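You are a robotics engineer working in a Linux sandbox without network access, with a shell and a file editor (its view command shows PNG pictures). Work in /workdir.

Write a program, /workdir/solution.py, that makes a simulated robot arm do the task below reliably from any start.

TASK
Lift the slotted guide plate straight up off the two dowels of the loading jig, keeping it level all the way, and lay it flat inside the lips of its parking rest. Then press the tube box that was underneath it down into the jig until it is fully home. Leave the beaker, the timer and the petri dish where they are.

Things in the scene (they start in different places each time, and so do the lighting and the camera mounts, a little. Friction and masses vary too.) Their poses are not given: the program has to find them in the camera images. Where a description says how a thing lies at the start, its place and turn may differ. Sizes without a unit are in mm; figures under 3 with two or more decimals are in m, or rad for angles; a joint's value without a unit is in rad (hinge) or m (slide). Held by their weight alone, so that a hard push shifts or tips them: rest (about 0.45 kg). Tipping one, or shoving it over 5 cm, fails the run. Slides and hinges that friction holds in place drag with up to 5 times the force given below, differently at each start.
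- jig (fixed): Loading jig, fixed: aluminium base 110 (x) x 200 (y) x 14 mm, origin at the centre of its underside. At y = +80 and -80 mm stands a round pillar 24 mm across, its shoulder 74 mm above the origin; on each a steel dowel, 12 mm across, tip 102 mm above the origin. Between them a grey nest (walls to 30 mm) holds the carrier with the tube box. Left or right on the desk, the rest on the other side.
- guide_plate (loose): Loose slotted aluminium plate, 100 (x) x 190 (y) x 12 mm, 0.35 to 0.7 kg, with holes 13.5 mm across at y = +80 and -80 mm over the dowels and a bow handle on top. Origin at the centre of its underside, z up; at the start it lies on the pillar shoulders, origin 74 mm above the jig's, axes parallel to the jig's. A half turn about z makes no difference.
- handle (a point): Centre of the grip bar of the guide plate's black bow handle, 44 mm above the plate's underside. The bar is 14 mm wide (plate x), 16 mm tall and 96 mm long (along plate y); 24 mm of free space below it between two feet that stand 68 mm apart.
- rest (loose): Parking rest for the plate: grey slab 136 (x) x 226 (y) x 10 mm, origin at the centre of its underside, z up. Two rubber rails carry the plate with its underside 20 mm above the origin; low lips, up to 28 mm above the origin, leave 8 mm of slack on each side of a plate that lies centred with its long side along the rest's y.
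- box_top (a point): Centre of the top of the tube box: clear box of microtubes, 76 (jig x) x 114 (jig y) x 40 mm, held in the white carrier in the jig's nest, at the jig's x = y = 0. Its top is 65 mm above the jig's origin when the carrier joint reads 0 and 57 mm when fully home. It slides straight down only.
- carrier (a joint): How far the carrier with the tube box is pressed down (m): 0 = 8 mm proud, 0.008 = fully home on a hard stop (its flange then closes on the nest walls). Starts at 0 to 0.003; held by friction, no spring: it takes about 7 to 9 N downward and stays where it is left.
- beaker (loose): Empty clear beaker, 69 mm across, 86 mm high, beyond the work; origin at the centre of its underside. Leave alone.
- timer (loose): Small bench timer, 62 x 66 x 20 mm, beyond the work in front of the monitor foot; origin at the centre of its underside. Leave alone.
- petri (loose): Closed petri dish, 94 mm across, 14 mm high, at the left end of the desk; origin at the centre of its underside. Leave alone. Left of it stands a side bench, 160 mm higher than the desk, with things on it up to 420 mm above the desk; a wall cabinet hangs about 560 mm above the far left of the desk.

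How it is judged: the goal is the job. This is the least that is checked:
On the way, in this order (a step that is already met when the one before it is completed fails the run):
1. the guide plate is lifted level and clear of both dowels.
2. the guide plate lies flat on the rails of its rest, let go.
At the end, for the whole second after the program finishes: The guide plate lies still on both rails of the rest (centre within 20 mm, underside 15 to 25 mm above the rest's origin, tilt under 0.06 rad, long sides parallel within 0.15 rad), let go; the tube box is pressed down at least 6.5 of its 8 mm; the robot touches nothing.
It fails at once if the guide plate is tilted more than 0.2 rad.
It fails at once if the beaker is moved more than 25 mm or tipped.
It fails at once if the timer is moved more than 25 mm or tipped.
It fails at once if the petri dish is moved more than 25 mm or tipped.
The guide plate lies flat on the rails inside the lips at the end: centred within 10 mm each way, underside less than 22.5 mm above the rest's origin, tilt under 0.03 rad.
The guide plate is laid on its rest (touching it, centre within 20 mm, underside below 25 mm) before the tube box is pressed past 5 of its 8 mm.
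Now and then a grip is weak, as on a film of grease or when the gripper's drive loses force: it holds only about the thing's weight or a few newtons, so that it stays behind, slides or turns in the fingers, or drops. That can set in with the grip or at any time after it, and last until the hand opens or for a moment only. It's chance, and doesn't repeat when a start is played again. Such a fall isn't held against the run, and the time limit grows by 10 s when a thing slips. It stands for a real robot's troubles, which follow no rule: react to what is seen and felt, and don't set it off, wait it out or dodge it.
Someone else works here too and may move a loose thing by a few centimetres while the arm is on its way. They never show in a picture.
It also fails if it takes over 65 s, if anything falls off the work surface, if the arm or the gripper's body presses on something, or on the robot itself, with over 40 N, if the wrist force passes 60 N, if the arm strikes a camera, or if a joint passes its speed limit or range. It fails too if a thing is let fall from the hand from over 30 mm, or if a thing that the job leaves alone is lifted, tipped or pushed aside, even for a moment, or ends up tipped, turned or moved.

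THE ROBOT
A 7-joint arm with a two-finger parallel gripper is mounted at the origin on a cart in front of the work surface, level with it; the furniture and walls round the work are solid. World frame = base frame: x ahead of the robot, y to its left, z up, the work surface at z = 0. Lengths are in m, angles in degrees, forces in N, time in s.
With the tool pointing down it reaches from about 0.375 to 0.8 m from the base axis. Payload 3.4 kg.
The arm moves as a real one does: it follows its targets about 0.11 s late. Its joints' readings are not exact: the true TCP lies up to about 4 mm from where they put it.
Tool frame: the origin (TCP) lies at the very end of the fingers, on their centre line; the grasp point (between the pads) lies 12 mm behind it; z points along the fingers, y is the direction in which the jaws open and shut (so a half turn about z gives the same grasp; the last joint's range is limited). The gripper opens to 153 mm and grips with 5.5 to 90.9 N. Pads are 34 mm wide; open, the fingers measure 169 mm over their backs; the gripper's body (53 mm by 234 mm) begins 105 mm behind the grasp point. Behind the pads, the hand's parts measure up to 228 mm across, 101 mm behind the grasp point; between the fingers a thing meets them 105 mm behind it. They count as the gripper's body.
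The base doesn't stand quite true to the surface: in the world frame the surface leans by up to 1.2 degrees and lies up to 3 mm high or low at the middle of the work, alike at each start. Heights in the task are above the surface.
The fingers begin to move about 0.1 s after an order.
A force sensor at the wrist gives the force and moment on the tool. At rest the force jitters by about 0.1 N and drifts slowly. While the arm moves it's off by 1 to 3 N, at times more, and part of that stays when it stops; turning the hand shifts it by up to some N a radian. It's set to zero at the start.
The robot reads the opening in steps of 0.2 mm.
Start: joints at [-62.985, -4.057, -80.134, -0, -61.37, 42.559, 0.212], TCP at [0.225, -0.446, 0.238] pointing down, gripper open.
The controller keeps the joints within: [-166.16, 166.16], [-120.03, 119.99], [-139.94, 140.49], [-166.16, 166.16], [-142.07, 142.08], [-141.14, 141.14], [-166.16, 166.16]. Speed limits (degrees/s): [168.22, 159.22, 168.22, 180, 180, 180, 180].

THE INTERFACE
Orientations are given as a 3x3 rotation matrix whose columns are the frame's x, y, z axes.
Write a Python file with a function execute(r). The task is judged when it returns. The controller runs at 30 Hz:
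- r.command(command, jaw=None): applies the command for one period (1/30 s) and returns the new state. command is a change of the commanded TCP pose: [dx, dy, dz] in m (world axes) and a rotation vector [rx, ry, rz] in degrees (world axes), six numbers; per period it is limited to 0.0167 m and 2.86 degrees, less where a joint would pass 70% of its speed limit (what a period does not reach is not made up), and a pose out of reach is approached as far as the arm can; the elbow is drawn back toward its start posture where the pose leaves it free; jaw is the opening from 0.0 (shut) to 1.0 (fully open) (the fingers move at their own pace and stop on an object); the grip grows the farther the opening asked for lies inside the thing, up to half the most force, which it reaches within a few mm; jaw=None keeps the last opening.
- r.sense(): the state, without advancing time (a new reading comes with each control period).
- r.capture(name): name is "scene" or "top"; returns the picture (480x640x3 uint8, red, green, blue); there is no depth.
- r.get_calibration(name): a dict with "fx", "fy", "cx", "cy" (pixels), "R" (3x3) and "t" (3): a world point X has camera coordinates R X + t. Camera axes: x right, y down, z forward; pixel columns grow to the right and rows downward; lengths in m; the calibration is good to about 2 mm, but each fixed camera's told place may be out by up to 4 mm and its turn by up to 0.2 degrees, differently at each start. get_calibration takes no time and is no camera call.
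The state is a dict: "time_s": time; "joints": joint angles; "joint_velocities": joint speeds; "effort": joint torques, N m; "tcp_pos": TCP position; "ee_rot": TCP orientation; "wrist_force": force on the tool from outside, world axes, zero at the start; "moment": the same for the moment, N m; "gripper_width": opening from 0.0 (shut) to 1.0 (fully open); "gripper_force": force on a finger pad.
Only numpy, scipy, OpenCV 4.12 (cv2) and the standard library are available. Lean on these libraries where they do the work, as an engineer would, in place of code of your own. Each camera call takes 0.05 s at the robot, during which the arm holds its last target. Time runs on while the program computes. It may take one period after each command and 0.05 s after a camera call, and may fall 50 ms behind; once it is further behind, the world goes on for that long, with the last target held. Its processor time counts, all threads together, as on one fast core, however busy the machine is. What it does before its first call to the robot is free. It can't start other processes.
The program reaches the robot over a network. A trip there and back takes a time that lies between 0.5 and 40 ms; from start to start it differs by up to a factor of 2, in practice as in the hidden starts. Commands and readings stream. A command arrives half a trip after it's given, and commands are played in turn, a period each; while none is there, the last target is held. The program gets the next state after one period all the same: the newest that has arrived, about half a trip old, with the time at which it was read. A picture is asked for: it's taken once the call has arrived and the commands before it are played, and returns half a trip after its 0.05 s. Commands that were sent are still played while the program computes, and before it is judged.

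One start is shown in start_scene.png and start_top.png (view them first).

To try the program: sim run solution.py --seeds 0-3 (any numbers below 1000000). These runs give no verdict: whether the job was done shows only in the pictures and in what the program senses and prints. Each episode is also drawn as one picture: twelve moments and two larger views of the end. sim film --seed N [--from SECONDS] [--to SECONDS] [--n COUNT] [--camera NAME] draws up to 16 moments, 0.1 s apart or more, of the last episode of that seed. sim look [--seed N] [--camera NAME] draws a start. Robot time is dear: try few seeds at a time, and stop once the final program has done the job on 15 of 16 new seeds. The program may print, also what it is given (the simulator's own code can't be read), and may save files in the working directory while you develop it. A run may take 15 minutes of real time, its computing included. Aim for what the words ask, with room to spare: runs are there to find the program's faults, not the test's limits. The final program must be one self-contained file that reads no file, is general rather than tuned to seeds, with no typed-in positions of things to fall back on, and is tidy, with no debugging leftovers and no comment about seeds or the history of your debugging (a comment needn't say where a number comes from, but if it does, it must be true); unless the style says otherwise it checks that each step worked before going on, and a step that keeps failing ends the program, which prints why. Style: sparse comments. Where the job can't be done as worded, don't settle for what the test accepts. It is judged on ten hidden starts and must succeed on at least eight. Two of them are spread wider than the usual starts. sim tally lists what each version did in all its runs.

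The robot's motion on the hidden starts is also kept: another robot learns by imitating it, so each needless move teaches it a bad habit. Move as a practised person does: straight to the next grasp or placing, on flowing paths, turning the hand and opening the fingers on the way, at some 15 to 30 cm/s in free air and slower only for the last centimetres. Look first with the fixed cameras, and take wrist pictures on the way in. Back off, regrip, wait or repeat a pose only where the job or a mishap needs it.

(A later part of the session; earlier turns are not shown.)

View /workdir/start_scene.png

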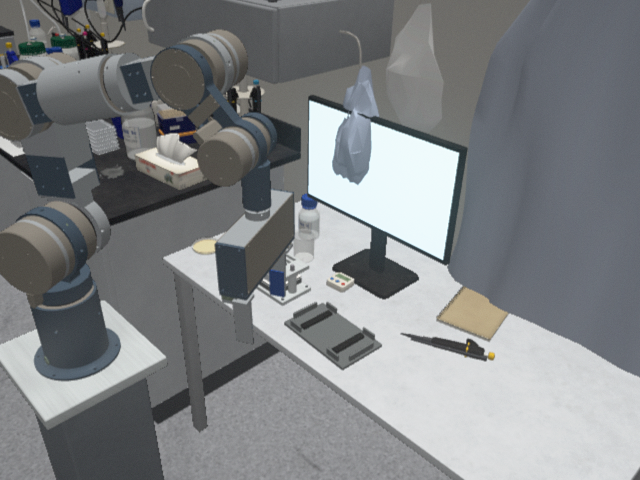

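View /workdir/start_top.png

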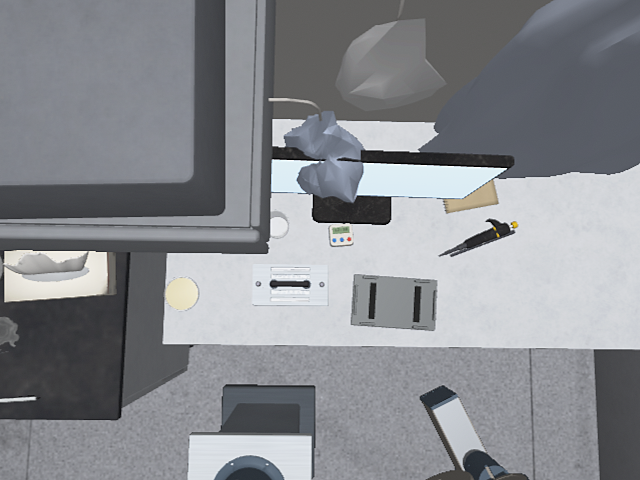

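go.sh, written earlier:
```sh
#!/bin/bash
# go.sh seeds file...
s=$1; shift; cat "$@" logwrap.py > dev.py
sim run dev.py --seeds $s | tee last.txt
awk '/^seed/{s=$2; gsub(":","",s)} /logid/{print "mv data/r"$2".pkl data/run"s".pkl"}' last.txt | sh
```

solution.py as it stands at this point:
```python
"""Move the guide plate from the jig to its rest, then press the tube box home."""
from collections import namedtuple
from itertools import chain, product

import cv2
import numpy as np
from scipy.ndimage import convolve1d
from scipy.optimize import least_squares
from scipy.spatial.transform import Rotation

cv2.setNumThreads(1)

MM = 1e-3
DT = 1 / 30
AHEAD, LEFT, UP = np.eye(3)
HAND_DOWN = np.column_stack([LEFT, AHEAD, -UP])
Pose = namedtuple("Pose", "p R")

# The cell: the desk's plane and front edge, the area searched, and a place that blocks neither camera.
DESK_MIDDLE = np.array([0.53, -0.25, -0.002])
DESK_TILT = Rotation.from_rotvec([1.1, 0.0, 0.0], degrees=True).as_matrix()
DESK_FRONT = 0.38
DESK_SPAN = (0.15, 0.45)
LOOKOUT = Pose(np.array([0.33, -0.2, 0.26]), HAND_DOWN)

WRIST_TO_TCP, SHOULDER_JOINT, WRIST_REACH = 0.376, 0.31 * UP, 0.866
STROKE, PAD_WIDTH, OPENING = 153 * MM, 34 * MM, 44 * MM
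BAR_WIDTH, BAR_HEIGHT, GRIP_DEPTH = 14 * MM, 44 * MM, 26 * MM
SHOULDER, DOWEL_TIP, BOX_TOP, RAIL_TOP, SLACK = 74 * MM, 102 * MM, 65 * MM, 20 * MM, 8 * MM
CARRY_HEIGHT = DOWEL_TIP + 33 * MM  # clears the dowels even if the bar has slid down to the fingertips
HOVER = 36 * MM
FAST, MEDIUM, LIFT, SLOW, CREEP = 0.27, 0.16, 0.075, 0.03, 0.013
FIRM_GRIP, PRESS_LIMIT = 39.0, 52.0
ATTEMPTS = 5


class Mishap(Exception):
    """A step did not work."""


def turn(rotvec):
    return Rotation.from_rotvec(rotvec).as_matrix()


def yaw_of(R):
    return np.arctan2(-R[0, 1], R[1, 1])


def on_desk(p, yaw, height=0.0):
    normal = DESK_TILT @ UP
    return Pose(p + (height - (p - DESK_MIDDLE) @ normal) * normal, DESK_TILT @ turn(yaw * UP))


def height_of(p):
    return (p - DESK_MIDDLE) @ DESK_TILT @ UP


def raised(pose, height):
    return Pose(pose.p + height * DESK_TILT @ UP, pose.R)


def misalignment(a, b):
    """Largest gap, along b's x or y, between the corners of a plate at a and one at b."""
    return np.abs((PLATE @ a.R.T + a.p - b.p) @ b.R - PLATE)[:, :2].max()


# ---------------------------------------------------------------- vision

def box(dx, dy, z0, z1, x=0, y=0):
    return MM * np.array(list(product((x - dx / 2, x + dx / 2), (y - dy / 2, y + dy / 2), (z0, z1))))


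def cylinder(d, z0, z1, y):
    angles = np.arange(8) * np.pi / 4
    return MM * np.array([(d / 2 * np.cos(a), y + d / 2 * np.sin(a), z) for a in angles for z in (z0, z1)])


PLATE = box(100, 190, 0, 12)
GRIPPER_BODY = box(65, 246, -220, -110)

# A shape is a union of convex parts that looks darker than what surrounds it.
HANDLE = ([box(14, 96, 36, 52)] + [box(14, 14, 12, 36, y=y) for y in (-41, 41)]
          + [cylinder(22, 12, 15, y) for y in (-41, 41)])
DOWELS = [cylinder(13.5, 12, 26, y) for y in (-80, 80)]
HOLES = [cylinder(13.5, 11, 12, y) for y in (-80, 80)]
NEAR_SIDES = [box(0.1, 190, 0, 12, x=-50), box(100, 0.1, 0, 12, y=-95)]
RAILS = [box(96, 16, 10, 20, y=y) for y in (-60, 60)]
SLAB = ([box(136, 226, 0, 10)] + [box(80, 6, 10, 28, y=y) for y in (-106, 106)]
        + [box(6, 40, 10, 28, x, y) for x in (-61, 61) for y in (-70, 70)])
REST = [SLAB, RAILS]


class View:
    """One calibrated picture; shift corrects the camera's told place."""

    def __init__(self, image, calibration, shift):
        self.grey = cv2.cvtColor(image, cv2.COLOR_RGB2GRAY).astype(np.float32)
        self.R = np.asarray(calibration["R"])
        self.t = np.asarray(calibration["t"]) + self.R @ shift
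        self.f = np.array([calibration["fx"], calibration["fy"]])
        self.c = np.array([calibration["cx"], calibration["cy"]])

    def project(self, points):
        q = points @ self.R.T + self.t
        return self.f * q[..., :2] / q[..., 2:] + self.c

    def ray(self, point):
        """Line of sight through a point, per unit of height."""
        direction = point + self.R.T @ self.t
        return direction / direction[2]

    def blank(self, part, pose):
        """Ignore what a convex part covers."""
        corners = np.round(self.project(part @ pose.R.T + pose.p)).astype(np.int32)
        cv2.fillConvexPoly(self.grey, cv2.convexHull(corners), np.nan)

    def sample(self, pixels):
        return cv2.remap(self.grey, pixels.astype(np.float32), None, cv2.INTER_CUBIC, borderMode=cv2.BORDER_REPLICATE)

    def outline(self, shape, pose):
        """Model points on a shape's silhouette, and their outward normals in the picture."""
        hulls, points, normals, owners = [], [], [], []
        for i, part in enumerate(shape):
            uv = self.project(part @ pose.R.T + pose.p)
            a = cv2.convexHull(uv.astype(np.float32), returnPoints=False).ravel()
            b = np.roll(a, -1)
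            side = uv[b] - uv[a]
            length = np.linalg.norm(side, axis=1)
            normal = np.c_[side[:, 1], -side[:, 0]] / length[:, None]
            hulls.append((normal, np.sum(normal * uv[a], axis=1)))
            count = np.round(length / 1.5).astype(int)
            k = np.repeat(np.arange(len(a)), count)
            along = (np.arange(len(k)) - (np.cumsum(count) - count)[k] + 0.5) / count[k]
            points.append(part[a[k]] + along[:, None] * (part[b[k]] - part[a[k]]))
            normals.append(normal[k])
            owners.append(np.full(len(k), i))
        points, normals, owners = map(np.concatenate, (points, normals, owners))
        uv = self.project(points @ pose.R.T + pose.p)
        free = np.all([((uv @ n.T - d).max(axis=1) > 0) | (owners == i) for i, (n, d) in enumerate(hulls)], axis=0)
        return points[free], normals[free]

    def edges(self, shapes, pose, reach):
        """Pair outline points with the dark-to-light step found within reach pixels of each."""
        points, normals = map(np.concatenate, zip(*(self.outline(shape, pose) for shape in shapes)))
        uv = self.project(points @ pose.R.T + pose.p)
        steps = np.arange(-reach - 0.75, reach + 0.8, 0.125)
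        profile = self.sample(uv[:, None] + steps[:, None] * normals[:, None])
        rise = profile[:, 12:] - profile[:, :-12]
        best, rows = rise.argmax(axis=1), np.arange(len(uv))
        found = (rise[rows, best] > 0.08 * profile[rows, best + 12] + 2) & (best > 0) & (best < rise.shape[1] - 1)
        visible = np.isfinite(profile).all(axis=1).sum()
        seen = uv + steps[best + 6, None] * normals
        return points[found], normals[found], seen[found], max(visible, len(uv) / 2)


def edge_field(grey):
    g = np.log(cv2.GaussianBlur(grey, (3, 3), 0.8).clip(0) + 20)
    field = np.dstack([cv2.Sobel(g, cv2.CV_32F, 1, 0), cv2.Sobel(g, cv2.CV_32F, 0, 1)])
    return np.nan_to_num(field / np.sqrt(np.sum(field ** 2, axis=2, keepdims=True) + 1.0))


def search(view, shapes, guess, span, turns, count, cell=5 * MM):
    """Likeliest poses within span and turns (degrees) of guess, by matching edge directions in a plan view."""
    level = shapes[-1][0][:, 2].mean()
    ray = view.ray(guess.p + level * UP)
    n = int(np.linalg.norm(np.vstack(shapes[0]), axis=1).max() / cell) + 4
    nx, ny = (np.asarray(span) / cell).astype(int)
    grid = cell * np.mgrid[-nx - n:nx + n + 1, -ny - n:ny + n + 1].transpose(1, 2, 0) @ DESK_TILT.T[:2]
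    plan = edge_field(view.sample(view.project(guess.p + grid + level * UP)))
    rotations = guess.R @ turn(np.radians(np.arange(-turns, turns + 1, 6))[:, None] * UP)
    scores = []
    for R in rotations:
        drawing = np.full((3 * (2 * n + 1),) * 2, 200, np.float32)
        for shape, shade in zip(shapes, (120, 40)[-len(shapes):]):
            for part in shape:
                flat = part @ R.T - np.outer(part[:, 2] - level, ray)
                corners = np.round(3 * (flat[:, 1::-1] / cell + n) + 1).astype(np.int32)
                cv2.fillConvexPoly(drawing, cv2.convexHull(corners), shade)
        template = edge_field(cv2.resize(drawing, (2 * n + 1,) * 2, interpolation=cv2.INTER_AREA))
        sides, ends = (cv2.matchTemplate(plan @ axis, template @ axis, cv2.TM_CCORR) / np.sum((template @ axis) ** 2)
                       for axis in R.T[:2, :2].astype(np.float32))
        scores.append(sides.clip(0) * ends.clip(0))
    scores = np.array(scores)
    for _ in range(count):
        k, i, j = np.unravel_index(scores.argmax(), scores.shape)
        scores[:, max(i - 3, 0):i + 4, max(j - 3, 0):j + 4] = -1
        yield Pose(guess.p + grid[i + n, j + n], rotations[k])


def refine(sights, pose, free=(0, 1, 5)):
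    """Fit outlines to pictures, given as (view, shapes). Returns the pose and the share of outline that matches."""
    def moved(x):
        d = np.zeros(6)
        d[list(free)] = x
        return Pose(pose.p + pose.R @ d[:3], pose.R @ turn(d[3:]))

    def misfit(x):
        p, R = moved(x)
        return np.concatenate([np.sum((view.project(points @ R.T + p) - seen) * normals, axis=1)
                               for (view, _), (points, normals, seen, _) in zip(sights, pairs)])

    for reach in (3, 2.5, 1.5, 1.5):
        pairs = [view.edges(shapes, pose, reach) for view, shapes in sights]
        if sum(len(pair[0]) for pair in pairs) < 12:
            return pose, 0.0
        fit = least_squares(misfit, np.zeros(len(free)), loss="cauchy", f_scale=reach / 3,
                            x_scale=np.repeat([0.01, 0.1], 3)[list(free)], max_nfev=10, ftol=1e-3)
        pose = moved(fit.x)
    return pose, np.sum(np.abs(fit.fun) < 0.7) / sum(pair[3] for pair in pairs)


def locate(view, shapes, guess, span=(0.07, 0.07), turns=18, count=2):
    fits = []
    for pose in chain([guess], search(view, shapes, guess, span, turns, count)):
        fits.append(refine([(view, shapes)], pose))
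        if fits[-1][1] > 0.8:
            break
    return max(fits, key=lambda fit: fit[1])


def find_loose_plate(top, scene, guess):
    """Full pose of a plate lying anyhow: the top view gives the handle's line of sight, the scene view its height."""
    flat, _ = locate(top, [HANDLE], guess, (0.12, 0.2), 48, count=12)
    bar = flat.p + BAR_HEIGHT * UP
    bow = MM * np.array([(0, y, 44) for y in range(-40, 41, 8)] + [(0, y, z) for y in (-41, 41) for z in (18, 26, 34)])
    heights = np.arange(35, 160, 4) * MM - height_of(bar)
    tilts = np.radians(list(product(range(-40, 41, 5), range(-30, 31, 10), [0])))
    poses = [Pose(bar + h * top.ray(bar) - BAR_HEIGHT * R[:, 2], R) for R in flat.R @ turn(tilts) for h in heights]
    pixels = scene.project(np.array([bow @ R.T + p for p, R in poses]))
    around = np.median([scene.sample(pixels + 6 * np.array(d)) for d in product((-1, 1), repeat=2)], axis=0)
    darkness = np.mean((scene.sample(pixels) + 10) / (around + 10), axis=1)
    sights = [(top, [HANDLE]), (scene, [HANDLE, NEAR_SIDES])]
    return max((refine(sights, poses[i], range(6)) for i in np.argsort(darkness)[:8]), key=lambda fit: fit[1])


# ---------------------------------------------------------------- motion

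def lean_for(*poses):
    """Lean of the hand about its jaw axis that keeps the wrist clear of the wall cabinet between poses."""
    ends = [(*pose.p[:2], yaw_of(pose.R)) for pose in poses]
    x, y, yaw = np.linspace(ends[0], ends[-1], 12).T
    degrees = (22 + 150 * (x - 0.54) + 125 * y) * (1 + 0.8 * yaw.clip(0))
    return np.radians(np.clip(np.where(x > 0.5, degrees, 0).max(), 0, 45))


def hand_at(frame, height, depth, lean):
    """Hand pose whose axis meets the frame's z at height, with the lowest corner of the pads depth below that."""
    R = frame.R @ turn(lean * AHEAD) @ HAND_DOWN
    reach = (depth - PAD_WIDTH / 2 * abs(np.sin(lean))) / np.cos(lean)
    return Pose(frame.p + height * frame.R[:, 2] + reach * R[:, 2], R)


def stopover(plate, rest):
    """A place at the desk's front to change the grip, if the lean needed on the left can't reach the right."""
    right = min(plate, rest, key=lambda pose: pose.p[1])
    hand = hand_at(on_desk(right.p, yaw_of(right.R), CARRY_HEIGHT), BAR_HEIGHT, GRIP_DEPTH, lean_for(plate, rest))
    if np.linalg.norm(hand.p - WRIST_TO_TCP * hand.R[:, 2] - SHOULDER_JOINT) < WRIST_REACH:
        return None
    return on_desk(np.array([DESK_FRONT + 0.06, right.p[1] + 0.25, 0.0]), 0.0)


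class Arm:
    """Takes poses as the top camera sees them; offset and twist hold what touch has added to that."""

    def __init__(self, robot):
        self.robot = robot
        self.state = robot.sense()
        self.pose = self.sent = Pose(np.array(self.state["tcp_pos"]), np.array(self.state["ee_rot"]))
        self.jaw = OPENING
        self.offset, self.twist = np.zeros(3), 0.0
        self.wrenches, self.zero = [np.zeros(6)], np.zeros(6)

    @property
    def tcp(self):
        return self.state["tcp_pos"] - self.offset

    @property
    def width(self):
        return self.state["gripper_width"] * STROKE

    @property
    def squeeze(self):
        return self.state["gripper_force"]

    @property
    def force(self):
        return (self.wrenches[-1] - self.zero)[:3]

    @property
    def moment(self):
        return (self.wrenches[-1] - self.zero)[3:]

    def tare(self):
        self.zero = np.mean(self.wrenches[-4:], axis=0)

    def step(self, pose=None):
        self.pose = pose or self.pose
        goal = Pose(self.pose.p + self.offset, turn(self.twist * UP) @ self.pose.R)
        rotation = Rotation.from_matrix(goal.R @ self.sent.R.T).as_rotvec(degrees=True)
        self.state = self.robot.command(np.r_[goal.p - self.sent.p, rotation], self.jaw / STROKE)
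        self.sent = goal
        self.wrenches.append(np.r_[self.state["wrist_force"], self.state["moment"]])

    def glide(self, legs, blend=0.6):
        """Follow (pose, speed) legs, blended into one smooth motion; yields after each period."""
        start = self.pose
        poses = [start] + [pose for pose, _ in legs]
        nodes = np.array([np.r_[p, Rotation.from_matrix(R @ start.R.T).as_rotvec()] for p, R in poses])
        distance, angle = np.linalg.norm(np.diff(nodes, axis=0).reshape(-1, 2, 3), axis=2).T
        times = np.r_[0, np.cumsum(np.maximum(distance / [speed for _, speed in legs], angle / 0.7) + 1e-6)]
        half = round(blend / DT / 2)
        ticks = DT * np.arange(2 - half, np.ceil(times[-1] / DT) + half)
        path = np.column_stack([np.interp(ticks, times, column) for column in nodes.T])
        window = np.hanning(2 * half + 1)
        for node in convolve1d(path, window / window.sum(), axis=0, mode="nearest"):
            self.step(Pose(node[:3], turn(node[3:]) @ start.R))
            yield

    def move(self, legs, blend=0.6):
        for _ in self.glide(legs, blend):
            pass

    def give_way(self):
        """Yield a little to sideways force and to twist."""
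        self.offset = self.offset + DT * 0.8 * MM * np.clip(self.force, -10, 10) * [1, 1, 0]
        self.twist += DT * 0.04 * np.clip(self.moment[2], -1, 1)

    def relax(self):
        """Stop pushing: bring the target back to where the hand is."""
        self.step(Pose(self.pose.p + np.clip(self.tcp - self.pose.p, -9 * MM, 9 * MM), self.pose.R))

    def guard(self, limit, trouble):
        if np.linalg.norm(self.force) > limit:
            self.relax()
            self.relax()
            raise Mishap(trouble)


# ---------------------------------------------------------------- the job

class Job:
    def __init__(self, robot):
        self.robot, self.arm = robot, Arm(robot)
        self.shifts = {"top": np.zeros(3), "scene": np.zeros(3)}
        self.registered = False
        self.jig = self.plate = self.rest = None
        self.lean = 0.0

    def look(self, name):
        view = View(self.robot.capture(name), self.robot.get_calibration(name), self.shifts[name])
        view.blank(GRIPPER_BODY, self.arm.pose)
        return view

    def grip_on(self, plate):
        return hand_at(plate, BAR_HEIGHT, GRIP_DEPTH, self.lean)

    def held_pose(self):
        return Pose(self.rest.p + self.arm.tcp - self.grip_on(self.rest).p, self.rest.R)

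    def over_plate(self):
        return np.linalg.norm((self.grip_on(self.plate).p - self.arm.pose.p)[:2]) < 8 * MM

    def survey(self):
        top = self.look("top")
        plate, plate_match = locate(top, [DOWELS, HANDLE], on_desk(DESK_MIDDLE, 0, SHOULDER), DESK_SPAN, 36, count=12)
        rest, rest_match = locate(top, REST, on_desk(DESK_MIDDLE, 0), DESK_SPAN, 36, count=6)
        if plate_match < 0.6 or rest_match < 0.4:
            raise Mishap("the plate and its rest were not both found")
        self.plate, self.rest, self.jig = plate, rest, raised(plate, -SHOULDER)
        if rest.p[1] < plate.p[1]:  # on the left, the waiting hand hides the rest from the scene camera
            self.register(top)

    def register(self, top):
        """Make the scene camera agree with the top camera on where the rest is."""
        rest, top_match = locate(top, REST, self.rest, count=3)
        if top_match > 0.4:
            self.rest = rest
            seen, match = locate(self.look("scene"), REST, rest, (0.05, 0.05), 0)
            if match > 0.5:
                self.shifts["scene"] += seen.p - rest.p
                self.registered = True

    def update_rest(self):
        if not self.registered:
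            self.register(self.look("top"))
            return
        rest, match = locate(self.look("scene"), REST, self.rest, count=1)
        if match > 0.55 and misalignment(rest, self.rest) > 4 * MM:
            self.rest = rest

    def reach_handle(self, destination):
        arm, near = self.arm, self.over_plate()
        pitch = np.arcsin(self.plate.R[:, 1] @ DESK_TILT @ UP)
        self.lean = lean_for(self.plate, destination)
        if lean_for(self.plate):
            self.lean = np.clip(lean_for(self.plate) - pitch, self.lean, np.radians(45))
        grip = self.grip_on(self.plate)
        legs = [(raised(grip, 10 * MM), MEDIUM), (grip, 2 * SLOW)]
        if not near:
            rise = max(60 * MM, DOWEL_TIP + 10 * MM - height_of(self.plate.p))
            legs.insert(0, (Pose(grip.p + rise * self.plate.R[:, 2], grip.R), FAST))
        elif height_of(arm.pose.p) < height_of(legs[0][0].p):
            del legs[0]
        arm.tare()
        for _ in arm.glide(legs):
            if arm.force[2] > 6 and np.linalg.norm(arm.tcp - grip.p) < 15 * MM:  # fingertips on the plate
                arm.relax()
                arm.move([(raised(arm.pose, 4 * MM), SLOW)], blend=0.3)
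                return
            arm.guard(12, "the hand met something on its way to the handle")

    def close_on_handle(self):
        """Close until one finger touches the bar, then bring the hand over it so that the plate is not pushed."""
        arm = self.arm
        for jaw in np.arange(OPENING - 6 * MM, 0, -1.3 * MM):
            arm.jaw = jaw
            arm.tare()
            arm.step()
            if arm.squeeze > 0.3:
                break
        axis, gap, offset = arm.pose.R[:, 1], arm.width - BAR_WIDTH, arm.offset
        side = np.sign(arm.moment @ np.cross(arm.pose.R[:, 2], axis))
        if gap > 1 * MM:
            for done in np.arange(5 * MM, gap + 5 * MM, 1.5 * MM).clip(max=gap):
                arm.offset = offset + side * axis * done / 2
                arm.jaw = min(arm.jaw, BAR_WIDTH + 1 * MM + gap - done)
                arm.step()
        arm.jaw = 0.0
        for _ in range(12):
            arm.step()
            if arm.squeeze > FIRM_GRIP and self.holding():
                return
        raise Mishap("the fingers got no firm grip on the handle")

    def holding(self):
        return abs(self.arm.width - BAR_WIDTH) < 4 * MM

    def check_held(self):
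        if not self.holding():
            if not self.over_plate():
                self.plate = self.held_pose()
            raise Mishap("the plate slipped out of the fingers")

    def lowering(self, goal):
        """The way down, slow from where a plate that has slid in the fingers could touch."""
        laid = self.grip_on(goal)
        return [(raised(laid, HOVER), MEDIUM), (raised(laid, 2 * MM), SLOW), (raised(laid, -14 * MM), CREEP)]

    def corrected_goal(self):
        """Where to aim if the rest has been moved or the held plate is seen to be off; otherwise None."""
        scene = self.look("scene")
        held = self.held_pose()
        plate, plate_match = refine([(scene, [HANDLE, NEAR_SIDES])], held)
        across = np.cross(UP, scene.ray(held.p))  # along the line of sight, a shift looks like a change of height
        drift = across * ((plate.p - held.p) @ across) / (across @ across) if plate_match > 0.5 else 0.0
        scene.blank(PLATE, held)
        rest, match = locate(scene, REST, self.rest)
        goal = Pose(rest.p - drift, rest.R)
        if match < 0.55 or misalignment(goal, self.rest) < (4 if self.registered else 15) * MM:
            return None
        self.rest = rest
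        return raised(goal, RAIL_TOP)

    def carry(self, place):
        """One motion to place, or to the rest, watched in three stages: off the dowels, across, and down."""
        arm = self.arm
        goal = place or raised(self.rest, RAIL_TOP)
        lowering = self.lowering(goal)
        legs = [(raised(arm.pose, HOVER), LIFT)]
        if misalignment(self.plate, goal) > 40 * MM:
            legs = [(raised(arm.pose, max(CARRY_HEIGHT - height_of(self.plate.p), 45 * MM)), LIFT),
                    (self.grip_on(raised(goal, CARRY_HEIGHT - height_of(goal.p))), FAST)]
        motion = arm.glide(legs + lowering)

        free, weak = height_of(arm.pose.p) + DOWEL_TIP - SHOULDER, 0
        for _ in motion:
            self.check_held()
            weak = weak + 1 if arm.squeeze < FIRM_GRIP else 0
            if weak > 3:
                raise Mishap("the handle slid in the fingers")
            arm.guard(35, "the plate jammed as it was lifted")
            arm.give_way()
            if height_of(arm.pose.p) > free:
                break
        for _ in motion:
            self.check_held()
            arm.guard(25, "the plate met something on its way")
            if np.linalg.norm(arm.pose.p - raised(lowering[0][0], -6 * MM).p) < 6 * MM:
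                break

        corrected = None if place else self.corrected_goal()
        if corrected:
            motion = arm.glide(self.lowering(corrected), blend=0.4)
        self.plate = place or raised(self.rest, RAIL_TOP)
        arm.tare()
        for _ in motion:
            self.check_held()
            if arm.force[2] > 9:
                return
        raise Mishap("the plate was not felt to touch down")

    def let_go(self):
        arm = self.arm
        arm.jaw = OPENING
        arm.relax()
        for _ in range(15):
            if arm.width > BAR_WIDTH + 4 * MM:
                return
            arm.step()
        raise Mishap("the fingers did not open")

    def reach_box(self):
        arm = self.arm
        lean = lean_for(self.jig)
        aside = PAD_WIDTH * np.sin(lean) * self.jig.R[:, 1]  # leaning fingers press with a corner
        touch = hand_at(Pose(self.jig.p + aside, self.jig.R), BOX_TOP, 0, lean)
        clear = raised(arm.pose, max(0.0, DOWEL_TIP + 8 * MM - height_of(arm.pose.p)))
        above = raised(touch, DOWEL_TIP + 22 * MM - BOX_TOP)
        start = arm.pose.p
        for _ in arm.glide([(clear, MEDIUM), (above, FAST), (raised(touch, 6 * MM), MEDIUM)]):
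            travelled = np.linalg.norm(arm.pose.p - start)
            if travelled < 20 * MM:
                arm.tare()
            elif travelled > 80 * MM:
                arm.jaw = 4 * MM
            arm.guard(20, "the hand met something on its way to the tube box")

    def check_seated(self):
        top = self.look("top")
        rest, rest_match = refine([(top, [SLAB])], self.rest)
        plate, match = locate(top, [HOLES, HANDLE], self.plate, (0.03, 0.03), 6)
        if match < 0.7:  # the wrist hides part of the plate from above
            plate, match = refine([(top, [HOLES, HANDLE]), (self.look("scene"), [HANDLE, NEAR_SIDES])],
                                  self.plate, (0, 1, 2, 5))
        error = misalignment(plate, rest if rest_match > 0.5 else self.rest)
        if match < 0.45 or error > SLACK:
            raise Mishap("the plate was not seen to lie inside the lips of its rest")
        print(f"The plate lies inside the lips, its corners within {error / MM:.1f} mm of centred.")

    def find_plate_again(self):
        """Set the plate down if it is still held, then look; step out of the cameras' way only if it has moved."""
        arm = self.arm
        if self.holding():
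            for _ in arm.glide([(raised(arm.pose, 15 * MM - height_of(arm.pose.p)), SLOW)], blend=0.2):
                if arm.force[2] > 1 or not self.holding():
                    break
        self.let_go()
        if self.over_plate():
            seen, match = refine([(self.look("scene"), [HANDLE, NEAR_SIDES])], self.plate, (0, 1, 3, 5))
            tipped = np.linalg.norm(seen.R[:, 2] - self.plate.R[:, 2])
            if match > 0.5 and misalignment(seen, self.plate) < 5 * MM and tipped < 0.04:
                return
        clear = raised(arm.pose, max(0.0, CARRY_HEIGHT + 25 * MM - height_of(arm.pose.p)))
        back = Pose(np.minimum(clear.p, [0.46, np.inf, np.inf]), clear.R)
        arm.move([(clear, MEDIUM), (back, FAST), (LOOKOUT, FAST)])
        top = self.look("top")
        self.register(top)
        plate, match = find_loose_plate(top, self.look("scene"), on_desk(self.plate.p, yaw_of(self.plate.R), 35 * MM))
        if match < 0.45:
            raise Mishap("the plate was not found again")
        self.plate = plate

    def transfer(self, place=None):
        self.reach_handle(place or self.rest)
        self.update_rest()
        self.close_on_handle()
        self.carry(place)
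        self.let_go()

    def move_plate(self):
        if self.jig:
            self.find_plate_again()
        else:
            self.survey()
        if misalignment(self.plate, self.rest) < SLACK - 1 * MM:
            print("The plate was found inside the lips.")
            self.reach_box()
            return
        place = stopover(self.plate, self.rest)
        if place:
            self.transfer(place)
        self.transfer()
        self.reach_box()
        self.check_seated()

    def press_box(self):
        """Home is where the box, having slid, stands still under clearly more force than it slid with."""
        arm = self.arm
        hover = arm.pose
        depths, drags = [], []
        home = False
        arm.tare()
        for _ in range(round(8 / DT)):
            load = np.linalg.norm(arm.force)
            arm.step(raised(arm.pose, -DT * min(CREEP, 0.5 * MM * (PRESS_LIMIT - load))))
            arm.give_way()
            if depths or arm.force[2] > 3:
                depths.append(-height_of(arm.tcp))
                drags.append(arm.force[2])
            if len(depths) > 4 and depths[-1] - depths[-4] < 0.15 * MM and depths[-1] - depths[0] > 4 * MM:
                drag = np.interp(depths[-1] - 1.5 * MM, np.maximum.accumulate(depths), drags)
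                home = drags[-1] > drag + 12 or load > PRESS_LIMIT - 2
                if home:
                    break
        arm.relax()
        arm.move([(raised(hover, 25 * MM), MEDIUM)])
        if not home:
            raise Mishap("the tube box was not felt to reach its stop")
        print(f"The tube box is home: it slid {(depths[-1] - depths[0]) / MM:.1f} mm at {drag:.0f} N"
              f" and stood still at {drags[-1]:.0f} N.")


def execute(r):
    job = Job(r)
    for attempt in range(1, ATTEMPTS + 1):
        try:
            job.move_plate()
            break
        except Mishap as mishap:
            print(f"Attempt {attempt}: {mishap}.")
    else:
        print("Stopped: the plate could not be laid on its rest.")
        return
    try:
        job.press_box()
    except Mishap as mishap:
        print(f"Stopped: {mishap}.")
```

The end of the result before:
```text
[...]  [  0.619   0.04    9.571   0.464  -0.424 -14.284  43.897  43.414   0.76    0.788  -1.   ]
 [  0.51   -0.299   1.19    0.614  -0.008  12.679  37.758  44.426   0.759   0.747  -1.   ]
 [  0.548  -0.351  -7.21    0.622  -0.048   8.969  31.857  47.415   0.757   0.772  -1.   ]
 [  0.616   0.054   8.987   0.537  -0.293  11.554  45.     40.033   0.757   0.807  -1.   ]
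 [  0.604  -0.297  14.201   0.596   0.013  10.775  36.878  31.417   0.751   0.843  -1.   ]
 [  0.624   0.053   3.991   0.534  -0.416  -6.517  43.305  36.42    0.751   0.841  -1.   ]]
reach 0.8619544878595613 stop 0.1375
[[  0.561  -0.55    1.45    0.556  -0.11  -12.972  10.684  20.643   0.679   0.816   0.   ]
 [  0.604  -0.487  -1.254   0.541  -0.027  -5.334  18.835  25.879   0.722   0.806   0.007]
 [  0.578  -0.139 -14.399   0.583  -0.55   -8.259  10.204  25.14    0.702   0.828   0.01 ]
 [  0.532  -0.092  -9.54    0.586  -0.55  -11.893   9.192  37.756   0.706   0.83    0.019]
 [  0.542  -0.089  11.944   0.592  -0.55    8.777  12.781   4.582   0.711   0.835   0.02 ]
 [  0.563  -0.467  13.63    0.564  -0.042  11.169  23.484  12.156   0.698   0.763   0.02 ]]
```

```bash
cd /workdir; cat > e11.py <<'E'
exec(open('ed.py').read())
rep("(22 + 150 * (x - 0.54)","(24.5 + 115 * (x - 0.54)")
rep("np.array([DESK_FRONT + 0.06, right.p[1] + 0.25, 0.0])","np.array([DESK_FRONT + 0.055, (plate.p[1] + rest.p[1]) / 2, 0.0])")
rep("match < 0.45 or error","match < 0.55 or error")
open('solution.py','w').write(s)
E
python3 e11.py; OMP_NUM_THREADS=1 python3 mc.py | awk 'NR<6||NR>20'; python3 - <<'E'
from solution import *
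import pickle
d=pickle.load(open('data/run208.pkl','rb'))
class F:
    k=0
    def sense(s): return d['s0']
    def get_calibration(s,n): return d['c'][n]
    def capture(s,n): return [x for x in d['I'] if x[0]==n][s.k][2]
f=F();J=Job(f);J.survey();f.k=-1;P=raised(J.rest,RAIL_TOP)
for e in((0,12),(0,-12),(0,22),(0,-22),(12,0),(-15,0),(10,12),(-14,-12)):
    G=Pose(P.p+P.R@np.r_[e,0]*MM,P.R);p,m=refine([(J.look('top'),[HOLES,HANDLE]),(J.look('scene'),[HANDLE,NEAR_SIDES])],G,(0,1,2,5));print(e,round(m,2),round(misalignment(p,G)*1e3,1))
E
F='fit|drawn|logid|press_box'; echo "WRIST_REACH=.82" > par.py; ./go.sh 200,302 solution.py par.py trace.py | grep -v -E "$F"; ls -t pics | head -2
```

```text
cab
[[  0.614   0.095  13.834   0.462  -0.364 -10.744  45.      5.711   0.765   0.749  -1.   ]
 [  0.528   0.087   9.579   0.49   -0.399  12.138  38.31    9.799   0.667   0.828  -1.   ]
 [  0.602  -0.398   2.95    0.513  -0.001  13.715  25.384  13.811   0.724   0.844  -1.   ]
 [  0.536  -0.031  13.05    0.601  -0.317 -14.973  23.603  13.904   0.71    0.748  -1.   ]
reach 0.8612589988302238 stop 0.15833333333333333
[[  0.608  -0.55    1.516   0.534  -0.145 -13.358   5.611  29.661   0.726   0.85    0.003]
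 [  0.551  -0.55    1.878   0.605  -0.14   -7.468  14.467  38.812   0.722   0.81    0.014]
 [  0.624  -0.01   -0.35    0.541  -0.455   0.591  32.638  29.812   0.741   0.736   0.014]
 [  0.554  -0.474   0.736   0.611  -0.061   5.292  26.79   34.686   0.738   0.761   0.017]
 [  0.551  -0.55   11.681   0.562  -0.136  14.711  12.078  23.426   0.692   0.81    0.022]
 [  0.56   -0.55    4.359   0.588  -0.126  -1.998  14.32   30.111   0.705   0.815   0.024]]
(0, 12) 0.69 10.7
(0, -12) 0.47 5.2
(0, 22) 0.34 3.9
(0, -22) 0.52 7.0
(12, 0) 0.25 5.8
(-15, 0) 0.57 9.5
(10, 12) 0.24 5.0
(-14, -12) 0.41 10.6
seed 200: ran (23.27 s, 0.07 s of it while the program computed)
  peaks (forces smoothed over 0.04 s; joint_speed as a share of its limit): {'wrist_N': 38.3, 'joint_speed': 0.26}
  printed:
    reach_handle t=3.5 Fmax=2 off=[0. 0. 0.] tw=0.00 lean 33
    close_on_handle t=4.3 Fmax=1 off=[0. 0. 0.] tw=0.00 
    carry t=8.6 Fmax=18 off=[ 0.3 -0.1  0. ] tw=-0.09 DZ 0.500 -0.495 -15.1
    reach_handle t=10.1 Fmax=1 off=[ 0.3 -0.1  0. ] tw=-0.09 lean 0
    close_on_handle t=11.0 Fmax=3 off=[-0.8 -0.1  0. ] tw=-0.09 
    carry t=16.0 Fmax=14 off=[-0.7 -0.1  0. ] tw=-0.10 DZ 0.500 -0.495 0.4
    reach_box t=19.5 Fmax=2 off=[-0.7 -0.1  0. ] tw=-0.10 
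    The plate lies inside the lips, its corners within 2.4 mm of centred.
    The tube box is home: it slid 7.2 mm at 11 N and stood still at 38 N.
seed 302: ran (22.31 s, 0.21 s of it while the program computed)
  peaks (forces smoothed over 0.04 s; joint_speed as a share of its limit): {'wrist_N': 31.91, 'joint_speed': 0.25}; upsets: ['rest was moved 35 mm at 12.3 s']
  printed:
    reach_handle t=2.3 Fmax=2 off=[0. 0. 0.] tw=0.00 lean 0
    close_on_handle t=3.4 Fmax=6 off=[-3.  -0.1 -0. ] tw=0.00 
    carry t=7.4 Fmax=15 off=[-2.9 -0.2 -0. ] tw=-0.02 DZ 0.616 0.003 -24.7
    reach_handle t=9.0 Fmax=1 off=[-2.9 -0.2 -0. ] tw=-0.02 lean 36
    close_on_handle t=9.9 Fmax=3 off=[-1.9 -0.2 -0. ] tw=-0.02 
    carry t=15.5 Fmax=12 off=[-2.1  0.2 -0. ] tw=0.08 DZ 0.584 0.016 0.5
    reach_box t=18.7 Fmax=2 off=[-2.1  0.2 -0. ] tw=0.08 
    The plate lies inside the lips, its corners within 1.4 mm of centred.
    The tube box is home: it slid 6.2 mm at 11 N and stood still at 30 N.
2 run
film_94_302.png
film_94_200.png
```

```bash
cd /workdir; sed -n '1,36p;/^def lean_for/,/^class Arm/p;/def lowering/,/def let_go/p' solution.py; sim run solution.py --seeds 7100-7107 | grep -v -E "printed:|drawn"
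```

```text
"""Move the guide plate from the jig to its rest, then press the tube box home."""
from collections import namedtuple
from itertools import chain, product

import cv2
import numpy as np
from scipy.ndimage import convolve1d
from scipy.optimize import least_squares
from scipy.spatial.transform import Rotation

cv2.setNumThreads(1)

MM = 1e-3
DT = 1 / 30
AHEAD, LEFT, UP = np.eye(3)
HAND_DOWN = np.column_stack([LEFT, AHEAD, -UP])
Pose = namedtuple("Pose", "p R")

# The cell: the desk's plane and front edge, the area searched, and a place that blocks neither camera.
DESK_MIDDLE = np.array([0.53, -0.25, -0.002])
DESK_TILT = Rotation.from_rotvec([1.1, 0.0, 0.0], degrees=True).as_matrix()
DESK_FRONT = 0.38
DESK_SPAN = (0.15, 0.45)
LOOKOUT = Pose(np.array([0.33, -0.2, 0.26]), HAND_DOWN)

WRIST_TO_TCP, SHOULDER_JOINT, WRIST_REACH = 0.376, 0.31 * UP, 0.866
STROKE, PAD_WIDTH, OPENING = 153 * MM, 34 * MM, 44 * MM
BAR_WIDTH, BAR_HEIGHT, GRIP_DEPTH = 14 * MM, 44 * MM, 26 * MM
SHOULDER, DOWEL_TIP, BOX_TOP, RAIL_TOP, SLACK = 74 * MM, 102 * MM, 65 * MM, 20 * MM, 8 * MM
CARRY_HEIGHT = DOWEL_TIP + 33 * MM  # clears the dowels even if the bar has slid down to the fingertips
HOVER = 36 * MM
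FAST, MEDIUM, LIFT, SLOW, CREEP = 0.27, 0.16, 0.075, 0.03, 0.013
FIRM_GRIP, PRESS_LIMIT = 39.0, 52.0
ATTEMPTS = 5


def lean_for(*poses):
    """Lean of the hand about its jaw axis that keeps the wrist clear of the wall cabinet between poses."""
    ends = [(*pose.p[:2], yaw_of(pose.R)) for pose in poses]
    x, y, yaw = np.linspace(ends[0], ends[-1], 12).T
    degrees = (24.5 + 115 * (x - 0.54) + 125 * y) * (1 + 0.8 * yaw.clip(0))
    return np.radians(np.clip(np.where(x > 0.5, degrees, 0).max(), 0, 45))


def hand_at(frame, height, depth, lean):
    """Hand pose whose axis meets the frame's z at height, with the lowest corner of the pads depth below that."""
    R = frame.R @ turn(lean * AHEAD) @ HAND_DOWN
    reach = (depth - PAD_WIDTH / 2 * abs(np.sin(lean))) / np.cos(lean)
    return Pose(frame.p + height * frame.R[:, 2] + reach * R[:, 2], R)


def stopover(plate, rest):
    """A place at the desk's front to change the grip, if the lean needed on the left can't reach the right."""
    right = min(plate, rest, key=lambda pose: pose.p[1])
    hand = hand_at(on_desk(right.p, yaw_of(right.R), CARRY_HEIGHT), BAR_HEIGHT, GRIP_DEPTH, lean_for(plate, rest))
    if np.linalg.norm(hand.p - WRIST_TO_TCP * hand.R[:, 2] - SHOULDER_JOINT) < WRIST_REACH:
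        return None
    return on_desk(np.array([DESK_FRONT + 0.055, (plate.p[1] + rest.p[1]) / 2, 0.0]), 0.0)


class Arm:
    def lowering(self, goal):
        """The way down, slow from where a plate that has slid in the fingers could touch."""
        laid = self.grip_on(goal)
        return [(raised(laid, HOVER), MEDIUM), (raised(laid, 2 * MM), SLOW), (raised(laid, -14 * MM), CREEP)]

    def corrected_goal(self):
        """Where to aim if the rest has been moved or the held plate is seen to be off; otherwise None."""
        scene = self.look("scene")
        held = self.held_pose()
        plate, plate_match = refine([(scene, [HANDLE, NEAR_SIDES])], held)
        across = np.cross(UP, scene.ray(held.p))  # along the line of sight, a shift looks like a change of height
        drift = across * ((plate.p - held.p) @ across) / (across @ across) if plate_match > 0.5 else 0.0
        scene.blank(PLATE, held)
        rest, match = locate(scene, REST, self.rest)
        goal = Pose(rest.p - drift, rest.R)
        if match < 0.55 or misalignment(goal, self.rest) < (4 if self.registered else 15) * MM:
            return None
        self.rest = rest
        return raised(goal, RAIL_TOP)

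    def carry(self, place):
        """One motion to place, or to the rest, watched in three stages: off the dowels, across, and down."""
        arm = self.arm
        goal = place or raised(self.rest, RAIL_TOP)
        lowering = self.lowering(goal)
        legs = [(raised(arm.pose, HOVER), LIFT)]
        if misalignment(self.plate, goal) > 40 * MM:
            legs = [(raised(arm.pose, max(CARRY_HEIGHT - height_of(self.plate.p), 45 * MM)), LIFT),
                    (self.grip_on(raised(goal, CARRY_HEIGHT - height_of(goal.p))), FAST)]
        motion = arm.glide(legs + lowering)

        free, weak = height_of(arm.pose.p) + DOWEL_TIP - SHOULDER, 0
        for _ in motion:
            self.check_held()
            weak = weak + 1 if arm.squeeze < FIRM_GRIP else 0
            if weak > 3:
                raise Mishap("the handle slid in the fingers")
            arm.guard(35, "the plate jammed as it was lifted")
            arm.give_way()
            if height_of(arm.pose.p) > free:
                break
        for _ in motion:
            self.check_held()
            arm.guard(25, "the plate met something on its way")
            if np.linalg.norm(arm.pose.p - raised(lowering[0][0], -6 * MM).p) < 6 * MM:
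                break

        corrected = None if place else self.corrected_goal()
        if corrected:
            motion = arm.glide(self.lowering(corrected), blend=0.4)
        self.plate = place or raised(self.rest, RAIL_TOP)
        arm.tare()
        for _ in motion:
            self.check_held()
            if arm.force[2] > 9:
                return
        raise Mishap("the plate was not felt to touch down")

    def let_go(self):
seed 7100: ran (13.86 s, 0.07 s of it while the program computed)
  peaks (forces smoothed over 0.04 s; joint_speed as a share of its limit): {'wrist_N': 29.44, 'joint_speed': 0.24}; upsets: ['rest was moved 24 mm at 1.1 s']
    The plate lies inside the lips, its corners within 1.7 mm of centred.
    The tube box is home: it slid 7.6 mm at 11 N and stood still at 29 N.
seed 7101: ran (14.32 s, 0.06 s of it while the program computed)
  peaks (forces smoothed over 0.04 s; joint_speed as a share of its limit): {'wrist_N': 34.46, 'joint_speed': 0.24}
    The plate lies inside the lips, its corners within 0.9 mm of centred.
    The tube box is home: it slid 6.2 mm at 11 N and stood still at 32 N.
seed 7102: ran (15.2 s, 0.07 s of it while the program computed)
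  peaks (forces smoothed over 0.04 s; joint_speed as a share of its limit): {'wrist_N': 29.84, 'joint_speed': 0.32}; upsets: ['rest was moved 29 mm at 5.3 s']
    The plate lies inside the lips, its corners within 0.6 mm of centred.
    The tube box is home: it slid 6.2 mm at 12 N and stood still at 28 N.
seed 7103: ran (15.82 s, 0.07 s of it while the program computed)
  peaks (forces smoothed over 0.04 s; joint_speed as a share of its limit): {'wrist_N': 29.53, 'joint_speed': 0.28}
    Attempt 1: the handle slid in the fingers.
    The plate lies inside the lips, its corners within 1.4 mm of centred.
    The tube box is home: it slid 7.2 mm at 11 N and stood still at 29 N.
seed 7104: ran (14.57 s, 0.07 s of it while the program computed)
  peaks (forces smoothed over 0.04 s; joint_speed as a share of its limit): {'wrist_N': 29.81, 'joint_speed': 0.3}
    The plate lies inside the lips, its corners within 3.1 mm of centred.
    The tube box is home: it slid 6.7 mm at 11 N and stood still at 28 N.
seed 7105: ran (14.4 s, 0.09 s of it while the program computed)
  peaks (forces smoothed over 0.04 s; joint_speed as a share of its limit): {'wrist_N': 34.69, 'joint_speed': 0.25}; upsets: ['rest was moved 20 mm at 0.9 s']
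    The plate lies inside the lips, its corners within 1.7 mm of centred.
    The tube box is home: it slid 5.9 mm at 11 N and stood still at 31 N.
seed 7106: ran (14.22 s, 0.12 s of it while the program computed)
  peaks (forces smoothed over 0.04 s; joint_speed as a share of its limit): {'wrist_N': 38.03, 'joint_speed': 0.25}
    The plate lies inside the lips, its corners within 1.1 mm of centred.
    The tube box is home: it slid 5.3 mm at 11 N and stood still at 36 N.
seed 7107: ran (14.35 s, 0.07 s of it while the program computed)
  peaks (forces smoothed over 0.04 s; joint_speed as a share of its limit): {'wrist_N': 31.59, 'joint_speed': 0.21}
    The plate lies inside the lips, its corners within 1.3 mm of centred.
    The tube box is home: it slid 5.6 mm at 11 N and stood still at 30 N.
8 run
```

```bash
cd /workdir; sim run solution.py --seeds 7108-7115 | grep -v -E "printed:|drawn"; python3 - <<'E'
import cv2,glob,numpy as np
t=[]
for s in range(7100,7116):
    im=cv2.imread(glob.glob(f'pics/film_*_{s}.png')[0]); a=cv2.resize(im[860:1040,760:1010],None,fx=2,fy=2,interpolation=2); cv2.putText(a,str(s),(5,350),0,.8,(0,255,255),2); t.append(a)
cv2.imwrite('pics/ends.png',np.vstack([np.hstack(t[i:i+4]) for i in range(0,16,4)]))
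E
sim tally | tail -30 | cut -c1-220
```

View /workdir/pics/ends.png

```text
seed 7108: ran (13.77 s, 0.07 s of it while the program computed)
  peaks (forces smoothed over 0.04 s; joint_speed as a share of its limit): {'wrist_N': 34.85, 'joint_speed': 0.24}
    The plate lies inside the lips, its corners within 1.7 mm of centred.
    The tube box is home: it slid 6.7 mm at 11 N and stood still at 32 N.
seed 7109: ran (14.7 s, 0.1 s of it while the program computed)
  peaks (forces smoothed over 0.04 s; joint_speed as a share of its limit): {'wrist_N': 34.51, 'joint_speed': 0.27}
    The plate lies inside the lips, its corners within 1.3 mm of centred.
    The tube box is home: it slid 5.5 mm at 11 N and stood still at 31 N.
seed 7110: ran (14.98 s, 0.05 s of it while the program computed)
  peaks (forces smoothed over 0.04 s; joint_speed as a share of its limit): {'wrist_N': 29.3, 'joint_speed': 0.23}; upsets: ['rest was moved 19 mm at 5.7 s']
    The plate lies inside the lips, its corners within 0.9 mm of centred.
    The tube box is home: it slid 7.4 mm at 11 N and stood still at 28 N.
seed 7111: ran (16.46 s, 0.12 s of it while the program computed)
  peaks (forces smoothed over 0.04 s; joint_speed as a share of its limit): {'wrist_N': 43.09, 'joint_speed': 0.32}; upsets: ['rest was moved 31 mm at 6.0 s']
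    The plate lies inside the lips, its corners within 0.3 mm of centred.
    The tube box is home: it slid 7.2 mm at 11 N and stood still at 43 N.
seed 7112: ran (14.12 s, 0.05 s of it while the program computed)
  peaks (forces smoothed over 0.04 s; joint_speed as a share of its limit): {'wrist_N': 30.38, 'joint_speed': 0.25}; upsets: ['rest was moved 24 mm at 5.0 s']
    The plate lies inside the lips, its corners within 0.9 mm of centred.
    The tube box is home: it slid 6.5 mm at 11 N and stood still at 29 N.
seed 7113: ran (20.27 s, 0.5 s of it while the program computed)
  peaks (forces smoothed over 0.04 s; joint_speed as a share of its limit): {'wrist_N': 32.98, 'joint_speed': 0.26}
    Attempt 1: the plate was not seen to lie inside the lips of its rest.
    The plate was found inside the lips.
    The tube box is home: it slid 7.2 mm at 11 N and stood still at 31 N.
seed 7114: ran (15.27 s, 0.07 s of it while the program computed)
  peaks (forces smoothed over 0.04 s; joint_speed as a share of its limit): {'wrist_N': 36.16, 'joint_speed': 0.32}
    The plate lies inside the lips, its corners within 1.9 mm of centred.
    The tube box is home: it slid 5.9 mm at 11 N and stood still at 35 N.
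seed 7115: ran (14.82 s, 0.07 s of it while the program computed)
  peaks (forces smoothed over 0.04 s; joint_speed as a share of its limit): {'wrist_N': 30.12, 'joint_speed': 0.24}; upsets: ['rest was moved 15 mm at 5.2 s']
    The plate lies inside the lips, its corners within 2.1 mm of centred.
    The tube box is home: it slid 7.9 mm at 11 N and stood still at 29 N.
8 run
versions 1-13: 38 runs
version 14, dev.py: 1 runs, on seeds 14; peak wrist force 37 N, highest fall 81 mm, largest shift of a thing to be left alone 0 mm
version 15, dev.py: 1 runs, on seeds 11; peak wrist force 26 N, highest fall 0 mm, largest shift of a thing to be left alone 0 mm
version 16, dev.py: 1 runs, on seeds 12; peak wrist force 15 N, highest fall 0 mm, largest shift of a thing to be left alone 0 mm
version 17, solution.py: 4 runs, on seeds 100-103; peak wrist force 38 N, highest fall 0 mm, largest shift of a thing to be left alone 0 mm
version 18, dev.py: 1 runs, on seeds 100; peak wrist force 38 N, highest fall 0 mm, largest shift of a thing to be left alone 0 mm
version 19, dev.py: 3 runs, on seeds 10,100,102; peak wrist force 38 N, highest fall 0 mm, largest shift of a thing to be left alone 0 mm
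version 20, dev.py: 1 runs, on seeds 15; peak wrist force 34 N, highest fall 73 mm, largest shift of a thing to be left alone 0 mm
version 21, solution.py: 16 runs, on seeds 200-215; peak wrist force 37 N, highest fall 0 mm, largest shift of a thing to be left alone 0 mm
version 22, dev.py: 2 runs, on seeds 208,211; peak wrist force 34 N, highest fall 0 mm, largest shift of a thing to be left alone 0 mm
version 23, dev.py: 24 runs, on seeds 200,202,204-205,300-309,5000-5009; peak wrist force 0 N, highest fall 0 mm, largest shift of a thing to be left alone 0 mm
version 24, dev.py: 2 runs, on seeds 200,302; peak wrist force 38 N, highest fall 0 mm, largest shift of a thing to be left alone 0 mm
version 25, solution.py as it stands: 16 runs, on seeds 7100-7115; peak wrist force 43 N, highest fall 0 mm, largest shift of a thing to be left alone 0 mm
```

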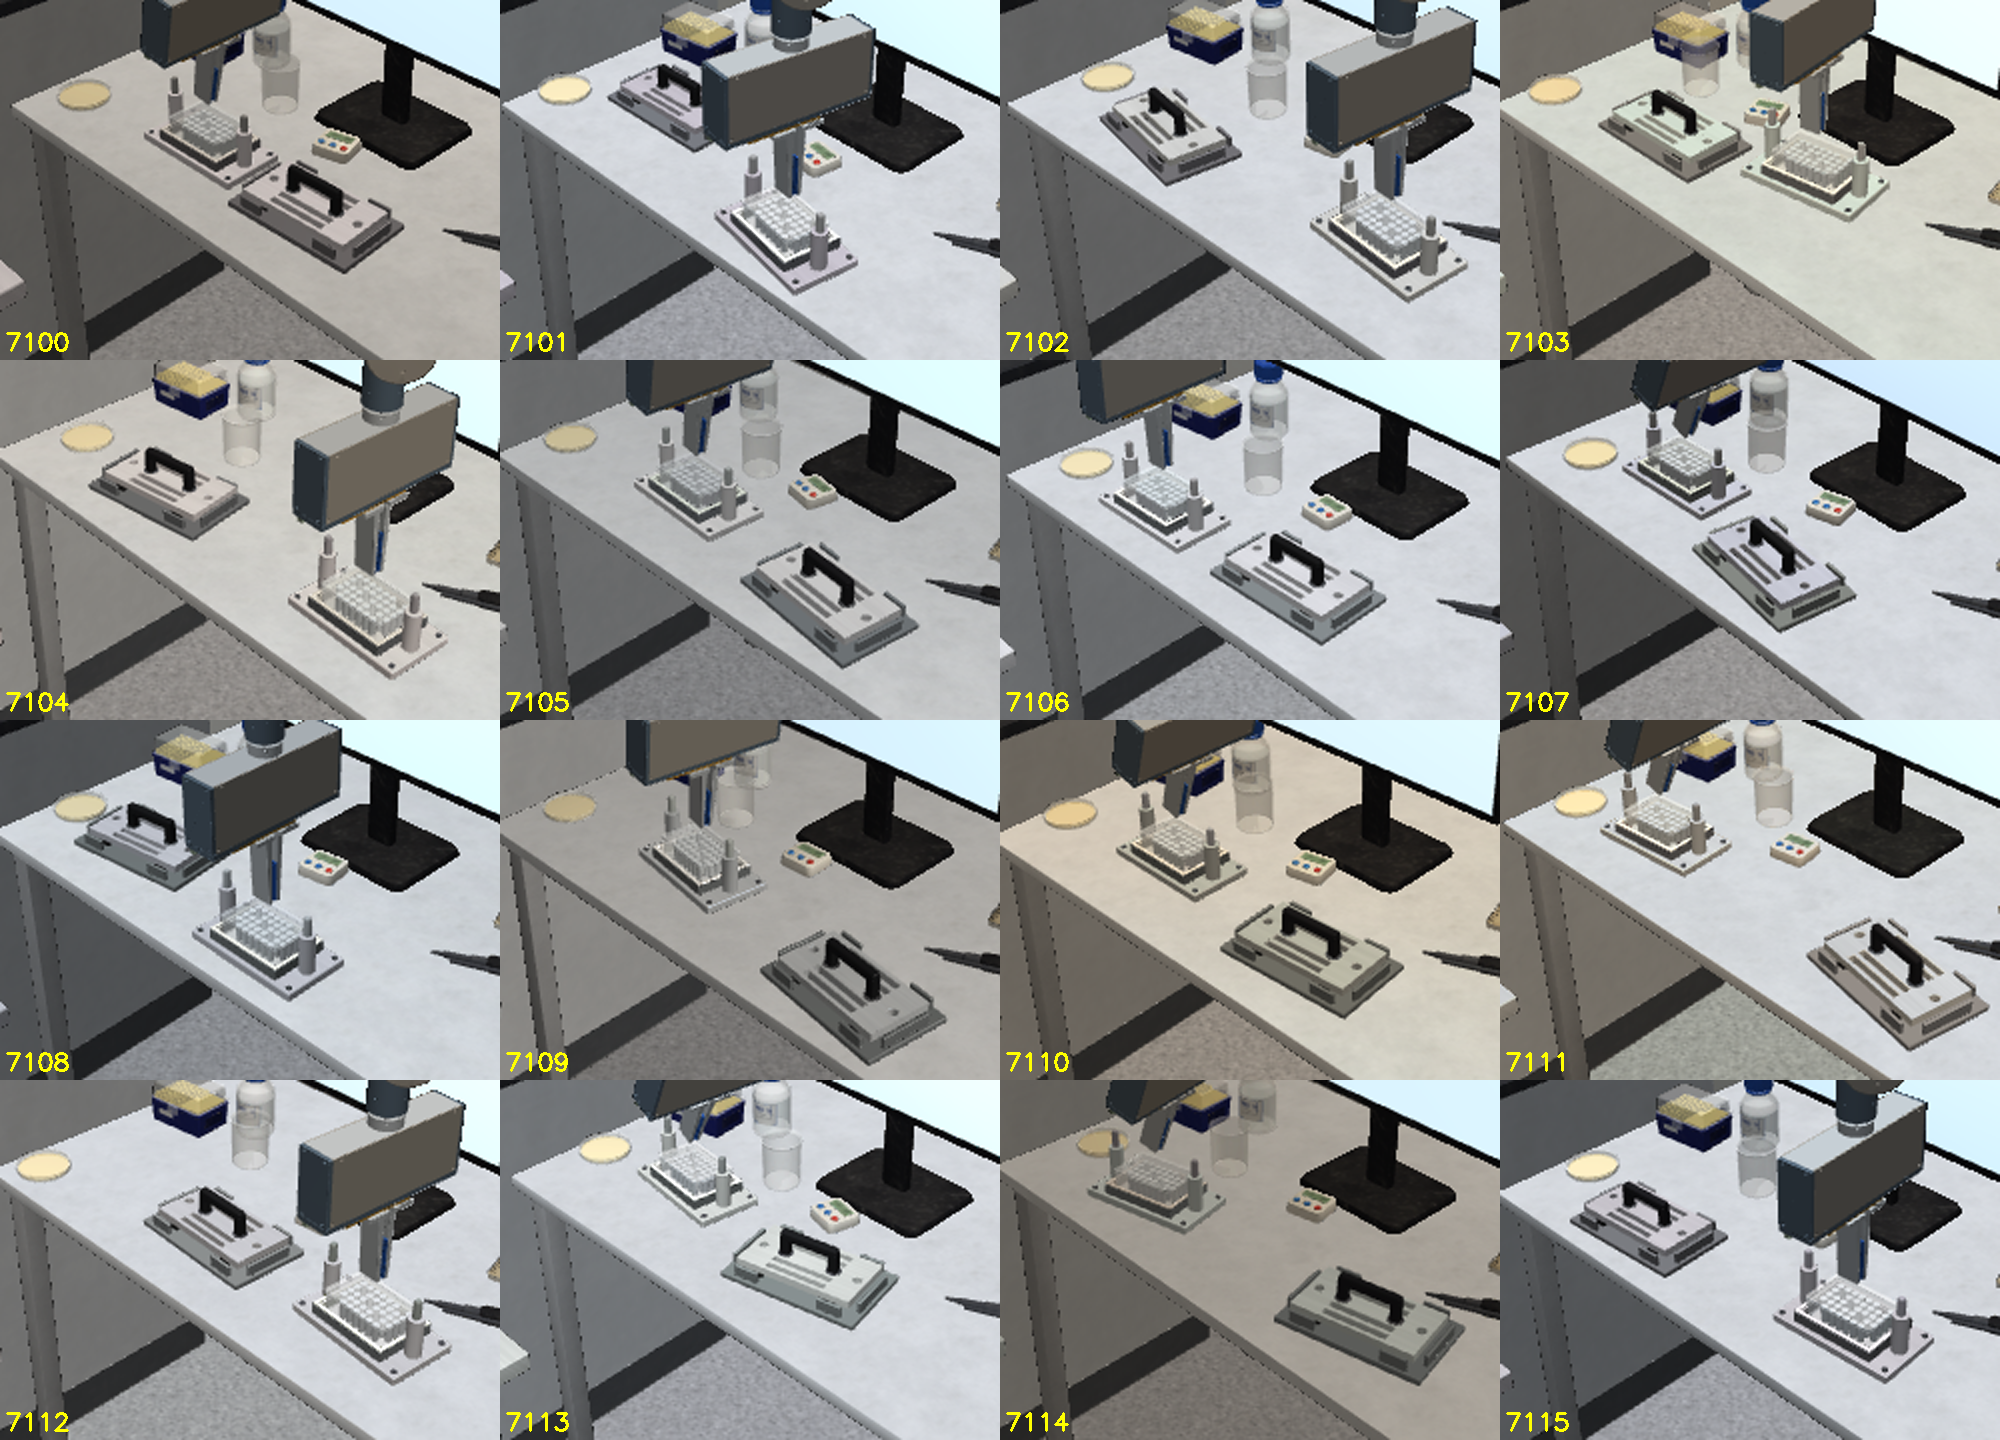

